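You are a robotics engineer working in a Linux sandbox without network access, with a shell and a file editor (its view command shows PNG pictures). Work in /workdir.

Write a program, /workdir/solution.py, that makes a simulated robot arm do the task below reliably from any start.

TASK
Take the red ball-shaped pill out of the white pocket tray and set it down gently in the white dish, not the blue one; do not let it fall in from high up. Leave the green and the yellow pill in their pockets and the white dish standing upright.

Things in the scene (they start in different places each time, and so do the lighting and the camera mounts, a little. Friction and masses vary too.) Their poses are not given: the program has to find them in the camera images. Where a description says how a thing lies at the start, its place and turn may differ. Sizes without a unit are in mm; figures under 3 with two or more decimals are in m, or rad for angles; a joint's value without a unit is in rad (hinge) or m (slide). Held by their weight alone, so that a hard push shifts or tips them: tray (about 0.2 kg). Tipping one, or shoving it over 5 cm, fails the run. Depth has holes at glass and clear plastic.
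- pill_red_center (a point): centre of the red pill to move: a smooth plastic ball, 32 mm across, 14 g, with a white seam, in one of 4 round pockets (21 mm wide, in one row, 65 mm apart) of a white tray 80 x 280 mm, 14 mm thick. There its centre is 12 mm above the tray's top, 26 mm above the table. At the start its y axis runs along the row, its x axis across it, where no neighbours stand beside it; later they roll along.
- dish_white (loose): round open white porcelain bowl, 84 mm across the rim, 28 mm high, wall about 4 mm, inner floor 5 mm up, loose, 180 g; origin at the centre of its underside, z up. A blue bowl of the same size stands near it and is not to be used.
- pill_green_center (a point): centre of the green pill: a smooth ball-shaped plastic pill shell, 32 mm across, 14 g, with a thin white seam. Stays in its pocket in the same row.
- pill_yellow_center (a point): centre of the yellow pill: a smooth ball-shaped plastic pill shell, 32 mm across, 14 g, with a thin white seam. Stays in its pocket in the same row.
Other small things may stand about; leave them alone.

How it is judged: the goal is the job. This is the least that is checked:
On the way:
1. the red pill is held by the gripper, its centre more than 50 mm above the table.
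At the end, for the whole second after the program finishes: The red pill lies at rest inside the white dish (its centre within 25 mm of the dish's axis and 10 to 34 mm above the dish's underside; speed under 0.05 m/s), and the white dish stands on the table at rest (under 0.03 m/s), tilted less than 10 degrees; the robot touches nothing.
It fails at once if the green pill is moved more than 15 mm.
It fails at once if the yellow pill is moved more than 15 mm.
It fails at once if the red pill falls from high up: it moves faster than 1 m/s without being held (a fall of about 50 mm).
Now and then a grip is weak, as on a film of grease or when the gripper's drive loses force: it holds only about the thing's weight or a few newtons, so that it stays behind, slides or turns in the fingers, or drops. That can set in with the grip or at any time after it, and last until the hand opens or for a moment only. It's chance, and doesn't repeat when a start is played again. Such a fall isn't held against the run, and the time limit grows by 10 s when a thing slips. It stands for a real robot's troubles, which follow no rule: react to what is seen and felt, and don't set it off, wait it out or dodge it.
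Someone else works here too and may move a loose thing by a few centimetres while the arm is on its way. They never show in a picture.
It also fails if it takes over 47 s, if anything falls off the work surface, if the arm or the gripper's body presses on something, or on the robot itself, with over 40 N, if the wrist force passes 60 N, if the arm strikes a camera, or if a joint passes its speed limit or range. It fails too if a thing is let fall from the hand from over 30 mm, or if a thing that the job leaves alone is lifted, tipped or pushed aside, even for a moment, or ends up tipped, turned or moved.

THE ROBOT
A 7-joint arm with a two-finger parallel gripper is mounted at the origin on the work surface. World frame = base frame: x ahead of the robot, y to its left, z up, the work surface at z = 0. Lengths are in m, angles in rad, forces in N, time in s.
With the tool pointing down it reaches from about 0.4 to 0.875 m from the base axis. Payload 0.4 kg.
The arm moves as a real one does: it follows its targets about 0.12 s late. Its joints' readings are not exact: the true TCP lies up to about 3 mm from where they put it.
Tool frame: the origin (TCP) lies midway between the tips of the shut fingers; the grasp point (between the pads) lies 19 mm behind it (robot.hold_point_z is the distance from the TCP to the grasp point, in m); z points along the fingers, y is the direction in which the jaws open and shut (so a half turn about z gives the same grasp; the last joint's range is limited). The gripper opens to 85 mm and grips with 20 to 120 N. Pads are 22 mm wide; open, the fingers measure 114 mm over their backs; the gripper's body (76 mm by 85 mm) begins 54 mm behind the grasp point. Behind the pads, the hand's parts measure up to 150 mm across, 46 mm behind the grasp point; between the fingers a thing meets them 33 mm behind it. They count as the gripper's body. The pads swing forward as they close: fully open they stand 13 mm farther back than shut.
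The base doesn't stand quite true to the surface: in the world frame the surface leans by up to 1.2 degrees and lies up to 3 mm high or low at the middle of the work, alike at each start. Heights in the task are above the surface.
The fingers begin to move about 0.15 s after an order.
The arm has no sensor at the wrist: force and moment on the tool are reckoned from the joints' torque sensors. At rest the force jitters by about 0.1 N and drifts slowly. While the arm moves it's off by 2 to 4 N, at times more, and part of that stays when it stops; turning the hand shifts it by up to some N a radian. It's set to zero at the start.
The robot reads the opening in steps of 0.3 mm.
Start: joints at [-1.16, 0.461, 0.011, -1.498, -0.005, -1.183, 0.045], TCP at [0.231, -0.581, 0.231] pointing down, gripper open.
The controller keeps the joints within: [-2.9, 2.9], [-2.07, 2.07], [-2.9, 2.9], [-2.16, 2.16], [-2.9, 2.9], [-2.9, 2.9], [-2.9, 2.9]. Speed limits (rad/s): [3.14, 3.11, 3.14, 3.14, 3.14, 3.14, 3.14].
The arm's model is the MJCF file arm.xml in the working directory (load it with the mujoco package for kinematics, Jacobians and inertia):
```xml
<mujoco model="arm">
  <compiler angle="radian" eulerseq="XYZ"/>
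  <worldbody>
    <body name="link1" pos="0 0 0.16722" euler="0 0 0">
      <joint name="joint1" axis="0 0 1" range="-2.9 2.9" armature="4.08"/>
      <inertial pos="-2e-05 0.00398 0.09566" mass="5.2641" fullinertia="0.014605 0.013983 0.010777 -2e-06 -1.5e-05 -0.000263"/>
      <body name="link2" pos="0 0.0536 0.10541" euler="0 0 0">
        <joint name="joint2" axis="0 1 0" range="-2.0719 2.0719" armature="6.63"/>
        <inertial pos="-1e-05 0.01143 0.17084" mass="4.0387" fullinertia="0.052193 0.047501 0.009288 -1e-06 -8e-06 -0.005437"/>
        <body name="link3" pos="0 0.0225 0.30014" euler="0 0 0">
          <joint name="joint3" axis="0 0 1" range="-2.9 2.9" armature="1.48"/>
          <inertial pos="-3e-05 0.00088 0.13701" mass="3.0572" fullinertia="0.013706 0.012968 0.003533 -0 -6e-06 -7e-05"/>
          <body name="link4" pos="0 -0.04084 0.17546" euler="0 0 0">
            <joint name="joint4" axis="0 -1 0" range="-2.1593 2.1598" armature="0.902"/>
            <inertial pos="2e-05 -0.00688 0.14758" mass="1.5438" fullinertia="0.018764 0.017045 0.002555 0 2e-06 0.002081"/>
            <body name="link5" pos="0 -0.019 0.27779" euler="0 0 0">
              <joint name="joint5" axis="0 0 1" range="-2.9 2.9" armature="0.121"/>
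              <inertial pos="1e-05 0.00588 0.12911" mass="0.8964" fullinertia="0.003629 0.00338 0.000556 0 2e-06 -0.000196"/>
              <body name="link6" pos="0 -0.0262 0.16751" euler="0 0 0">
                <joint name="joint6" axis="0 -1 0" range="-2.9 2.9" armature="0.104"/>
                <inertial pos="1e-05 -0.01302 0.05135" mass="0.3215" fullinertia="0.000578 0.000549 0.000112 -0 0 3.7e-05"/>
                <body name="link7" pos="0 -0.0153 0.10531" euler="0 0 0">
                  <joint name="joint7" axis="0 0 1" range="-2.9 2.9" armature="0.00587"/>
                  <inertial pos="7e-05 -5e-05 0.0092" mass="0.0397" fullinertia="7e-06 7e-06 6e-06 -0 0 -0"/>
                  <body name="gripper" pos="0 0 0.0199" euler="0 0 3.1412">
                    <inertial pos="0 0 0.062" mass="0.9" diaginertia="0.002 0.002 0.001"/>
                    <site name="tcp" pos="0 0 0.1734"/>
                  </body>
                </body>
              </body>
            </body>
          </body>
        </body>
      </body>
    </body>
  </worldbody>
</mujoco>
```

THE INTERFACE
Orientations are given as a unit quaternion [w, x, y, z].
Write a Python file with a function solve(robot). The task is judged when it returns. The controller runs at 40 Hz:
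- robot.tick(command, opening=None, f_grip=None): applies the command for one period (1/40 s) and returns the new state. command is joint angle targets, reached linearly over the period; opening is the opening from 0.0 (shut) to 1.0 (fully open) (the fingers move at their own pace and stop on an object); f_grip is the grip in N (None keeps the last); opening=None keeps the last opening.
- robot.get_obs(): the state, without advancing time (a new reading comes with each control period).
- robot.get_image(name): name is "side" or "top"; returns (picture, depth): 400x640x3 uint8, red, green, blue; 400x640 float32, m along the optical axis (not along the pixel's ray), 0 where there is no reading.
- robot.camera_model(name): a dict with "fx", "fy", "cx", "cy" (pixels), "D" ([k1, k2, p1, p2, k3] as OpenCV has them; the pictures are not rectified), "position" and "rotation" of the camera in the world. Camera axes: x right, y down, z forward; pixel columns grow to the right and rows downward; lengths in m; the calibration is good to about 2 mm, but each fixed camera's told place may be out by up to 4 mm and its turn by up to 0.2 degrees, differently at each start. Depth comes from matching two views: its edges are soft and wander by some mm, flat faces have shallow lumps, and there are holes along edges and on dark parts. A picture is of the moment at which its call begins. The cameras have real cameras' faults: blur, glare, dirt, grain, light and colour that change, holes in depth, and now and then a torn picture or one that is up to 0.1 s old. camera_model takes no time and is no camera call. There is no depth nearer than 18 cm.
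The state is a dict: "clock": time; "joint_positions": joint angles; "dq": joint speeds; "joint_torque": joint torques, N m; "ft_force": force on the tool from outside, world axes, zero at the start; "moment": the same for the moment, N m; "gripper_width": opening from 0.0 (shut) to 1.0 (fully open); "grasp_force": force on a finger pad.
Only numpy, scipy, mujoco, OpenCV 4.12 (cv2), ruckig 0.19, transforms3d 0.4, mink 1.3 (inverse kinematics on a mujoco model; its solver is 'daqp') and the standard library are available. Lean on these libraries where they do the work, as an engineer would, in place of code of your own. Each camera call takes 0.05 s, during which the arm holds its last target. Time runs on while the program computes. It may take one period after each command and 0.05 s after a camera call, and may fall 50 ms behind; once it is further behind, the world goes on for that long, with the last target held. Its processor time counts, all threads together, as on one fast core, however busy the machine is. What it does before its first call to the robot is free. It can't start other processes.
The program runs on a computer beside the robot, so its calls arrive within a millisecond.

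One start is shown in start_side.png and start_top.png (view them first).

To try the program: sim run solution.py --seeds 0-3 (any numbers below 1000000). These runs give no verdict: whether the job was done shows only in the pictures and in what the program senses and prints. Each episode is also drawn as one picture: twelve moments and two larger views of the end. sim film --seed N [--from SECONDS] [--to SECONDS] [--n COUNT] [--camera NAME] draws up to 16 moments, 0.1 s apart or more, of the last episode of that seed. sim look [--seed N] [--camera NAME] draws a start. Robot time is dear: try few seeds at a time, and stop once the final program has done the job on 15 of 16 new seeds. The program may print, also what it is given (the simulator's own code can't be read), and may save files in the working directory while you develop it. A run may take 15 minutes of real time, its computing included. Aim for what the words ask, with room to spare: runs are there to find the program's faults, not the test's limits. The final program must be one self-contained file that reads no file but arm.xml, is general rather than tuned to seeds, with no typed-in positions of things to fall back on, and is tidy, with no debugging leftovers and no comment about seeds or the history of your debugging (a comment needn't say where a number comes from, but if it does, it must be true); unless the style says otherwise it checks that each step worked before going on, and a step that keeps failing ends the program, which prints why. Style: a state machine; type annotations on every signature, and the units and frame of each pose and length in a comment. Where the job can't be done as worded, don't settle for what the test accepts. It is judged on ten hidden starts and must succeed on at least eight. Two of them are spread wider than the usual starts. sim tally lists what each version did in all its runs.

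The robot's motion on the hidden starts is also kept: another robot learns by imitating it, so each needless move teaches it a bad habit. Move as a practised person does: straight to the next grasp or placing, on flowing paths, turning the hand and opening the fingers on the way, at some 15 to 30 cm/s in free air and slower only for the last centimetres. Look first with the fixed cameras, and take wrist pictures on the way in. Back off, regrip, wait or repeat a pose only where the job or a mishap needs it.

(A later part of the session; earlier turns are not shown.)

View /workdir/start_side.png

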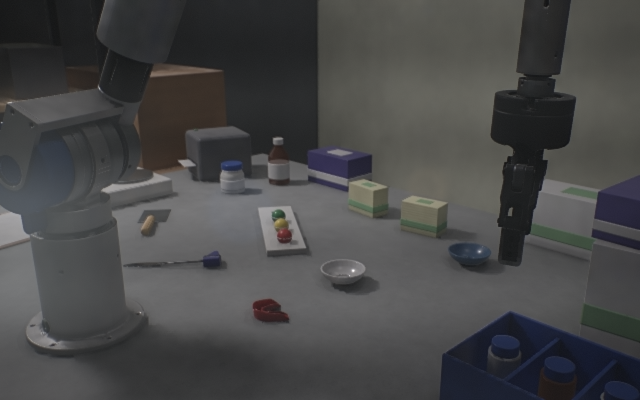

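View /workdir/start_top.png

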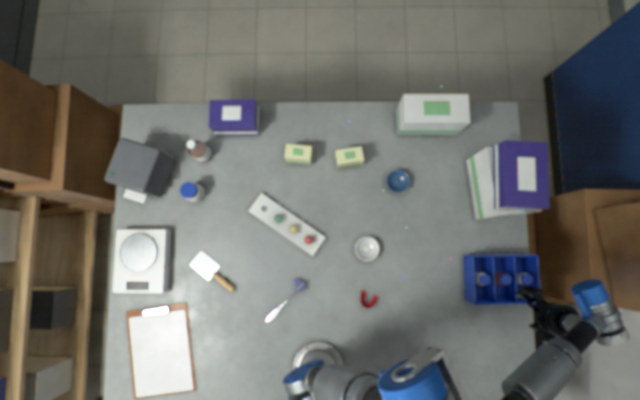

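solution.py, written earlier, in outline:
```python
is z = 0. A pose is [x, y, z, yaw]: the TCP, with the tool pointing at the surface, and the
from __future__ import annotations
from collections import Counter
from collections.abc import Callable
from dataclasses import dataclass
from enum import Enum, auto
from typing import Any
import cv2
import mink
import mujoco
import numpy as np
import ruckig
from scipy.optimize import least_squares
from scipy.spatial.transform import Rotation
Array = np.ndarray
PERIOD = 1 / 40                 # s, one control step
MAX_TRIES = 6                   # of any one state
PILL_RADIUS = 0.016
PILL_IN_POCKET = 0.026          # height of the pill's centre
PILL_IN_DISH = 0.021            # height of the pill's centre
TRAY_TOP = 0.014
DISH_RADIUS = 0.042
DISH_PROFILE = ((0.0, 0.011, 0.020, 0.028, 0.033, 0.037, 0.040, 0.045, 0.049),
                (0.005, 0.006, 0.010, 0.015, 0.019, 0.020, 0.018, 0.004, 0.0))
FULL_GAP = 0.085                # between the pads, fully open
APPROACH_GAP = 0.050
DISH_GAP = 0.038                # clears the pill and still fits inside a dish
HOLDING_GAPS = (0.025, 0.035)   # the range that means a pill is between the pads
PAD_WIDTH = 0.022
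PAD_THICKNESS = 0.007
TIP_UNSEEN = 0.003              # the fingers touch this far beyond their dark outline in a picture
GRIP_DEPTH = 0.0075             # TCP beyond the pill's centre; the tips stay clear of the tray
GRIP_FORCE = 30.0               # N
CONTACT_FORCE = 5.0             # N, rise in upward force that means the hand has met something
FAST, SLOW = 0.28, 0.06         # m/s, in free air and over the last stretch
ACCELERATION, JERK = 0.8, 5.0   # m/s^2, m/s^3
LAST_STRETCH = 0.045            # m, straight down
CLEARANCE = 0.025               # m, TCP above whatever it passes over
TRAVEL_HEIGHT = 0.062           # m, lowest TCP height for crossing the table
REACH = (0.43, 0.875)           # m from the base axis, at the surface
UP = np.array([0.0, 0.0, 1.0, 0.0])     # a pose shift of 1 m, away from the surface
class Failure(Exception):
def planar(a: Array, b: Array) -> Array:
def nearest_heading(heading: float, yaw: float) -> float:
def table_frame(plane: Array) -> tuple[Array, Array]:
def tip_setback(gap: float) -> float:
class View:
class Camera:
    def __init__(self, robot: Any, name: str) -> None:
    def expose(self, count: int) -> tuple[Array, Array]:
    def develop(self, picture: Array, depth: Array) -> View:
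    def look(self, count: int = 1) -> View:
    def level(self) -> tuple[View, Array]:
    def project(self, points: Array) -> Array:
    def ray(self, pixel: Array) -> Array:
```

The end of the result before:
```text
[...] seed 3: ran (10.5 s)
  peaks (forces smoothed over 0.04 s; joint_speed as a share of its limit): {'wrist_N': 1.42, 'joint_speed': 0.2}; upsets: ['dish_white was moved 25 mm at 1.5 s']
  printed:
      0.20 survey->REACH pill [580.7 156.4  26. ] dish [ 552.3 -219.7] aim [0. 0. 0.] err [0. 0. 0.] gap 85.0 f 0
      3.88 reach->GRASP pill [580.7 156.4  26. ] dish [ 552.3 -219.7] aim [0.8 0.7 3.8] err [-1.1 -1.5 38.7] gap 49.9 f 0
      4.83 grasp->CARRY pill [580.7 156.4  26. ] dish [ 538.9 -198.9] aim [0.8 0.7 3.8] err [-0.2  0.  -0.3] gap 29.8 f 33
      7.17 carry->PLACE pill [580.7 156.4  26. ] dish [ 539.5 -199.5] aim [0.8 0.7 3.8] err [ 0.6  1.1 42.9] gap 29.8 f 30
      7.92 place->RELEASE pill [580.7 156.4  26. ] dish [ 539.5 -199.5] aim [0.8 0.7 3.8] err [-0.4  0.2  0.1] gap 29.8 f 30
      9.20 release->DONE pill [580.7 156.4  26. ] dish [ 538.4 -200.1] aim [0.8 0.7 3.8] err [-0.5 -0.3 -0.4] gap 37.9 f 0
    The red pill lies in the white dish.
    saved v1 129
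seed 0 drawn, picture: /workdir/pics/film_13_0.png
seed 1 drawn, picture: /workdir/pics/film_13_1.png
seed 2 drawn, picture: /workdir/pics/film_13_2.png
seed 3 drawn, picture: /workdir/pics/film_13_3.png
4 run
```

View /workdir/pics/film_13_1.png

```bash
cd /workdir; cat > an.py <<'E'
import pickle,glob,sys
from solution import *
model=mujoco.MjModel.from_xml_path('arm.xml')
class Fake:
    def __init__(s,d): s.d=d;s.i=0;s.o=d['imgs'][0][1]
    def camera_model(s,n): return s.d['models'][n]
    def get_obs(s): return s.o
    def get_image(s,n):
        m,s.o,x=s.d['imgs'][s.i];assert m==n,(m,n,s.i);s.i+=1;return x
def load(f):
    d=pickle.load(open(f,'rb'));r=Fake(d);j=Job(r,model);j.survey();return d,r,j
if __name__=='__main__':
  rows=[];plots=[]
  for f in sorted(sum((glob.glob(a) for a in sys.argv[1:]),[])):
    d,r,j=load(f);arm=j.arm;c=[]
    for n,o,x in d['imgs'][4:]:
        if n=='side' and len(c)<6:
            arm.state=o;p=arm.pose();px=j.side.project(p[:3]-[0,0,.025])[0]
            im=patch(x[0],px,40,3)[:,:,::-1].copy();cv2.putText(im,'%s %.2f'%(f[-7:-4],o['clock']),(2,14),0,.5,(0,255,255));c.append(im)
    rows.append(np.hstack(c+[c[0]*0]*(6-len(c))))
    T=[];P=[];F=[];G=[]
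    for q,op,o in d['log']:
        arm.state=o;T.append(o['clock']);P.append(arm.pose()[:3]);F.append(o['ft_force'][2]);G.append((arm.gap,o['grasp_force']))
    T,P,F,G=map(np.array,(T,P,F,G));v=np.linalg.norm(np.gradient(P,T,axis=0),axis=1)
    im=np.full((260,1450,3),255,'u1');sx=950/max(T[-1],11)
    def pl(x,y,col): cv2.polylines(im,[np.int32(np.c_[x,y]*16)],False,col,1,cv2.LINE_AA,4)
    pl(T*sx,250-v*700,(0,0,255));pl(T*sx,250-P[:,2]*1000,(255,0,0));pl(T*sx,100-F*8,(0,150,0));pl(T*sx,250-G[:,0]*2000,(0,0,0));pl(T*sx,250-G[:,1]*2,(200,0,200))
    pl(1400-(P[:,1]+.6)*500,250-P[:,2]*1000,(255,0,0));pl(1400-(P[:,1]+.6)*500,300-P[:,0]*400,(0,0,255));cv2.putText(im,f,(2,14),0,.5,(0,0,0));plots.append(im)
  cv2.imwrite('a.png',np.vstack(rows));cv2.imwrite('b.png',np.vstack(plots))
E
python an.py 'data/v1_*'
```

View /workdir/a.png

View /workdir/b.png

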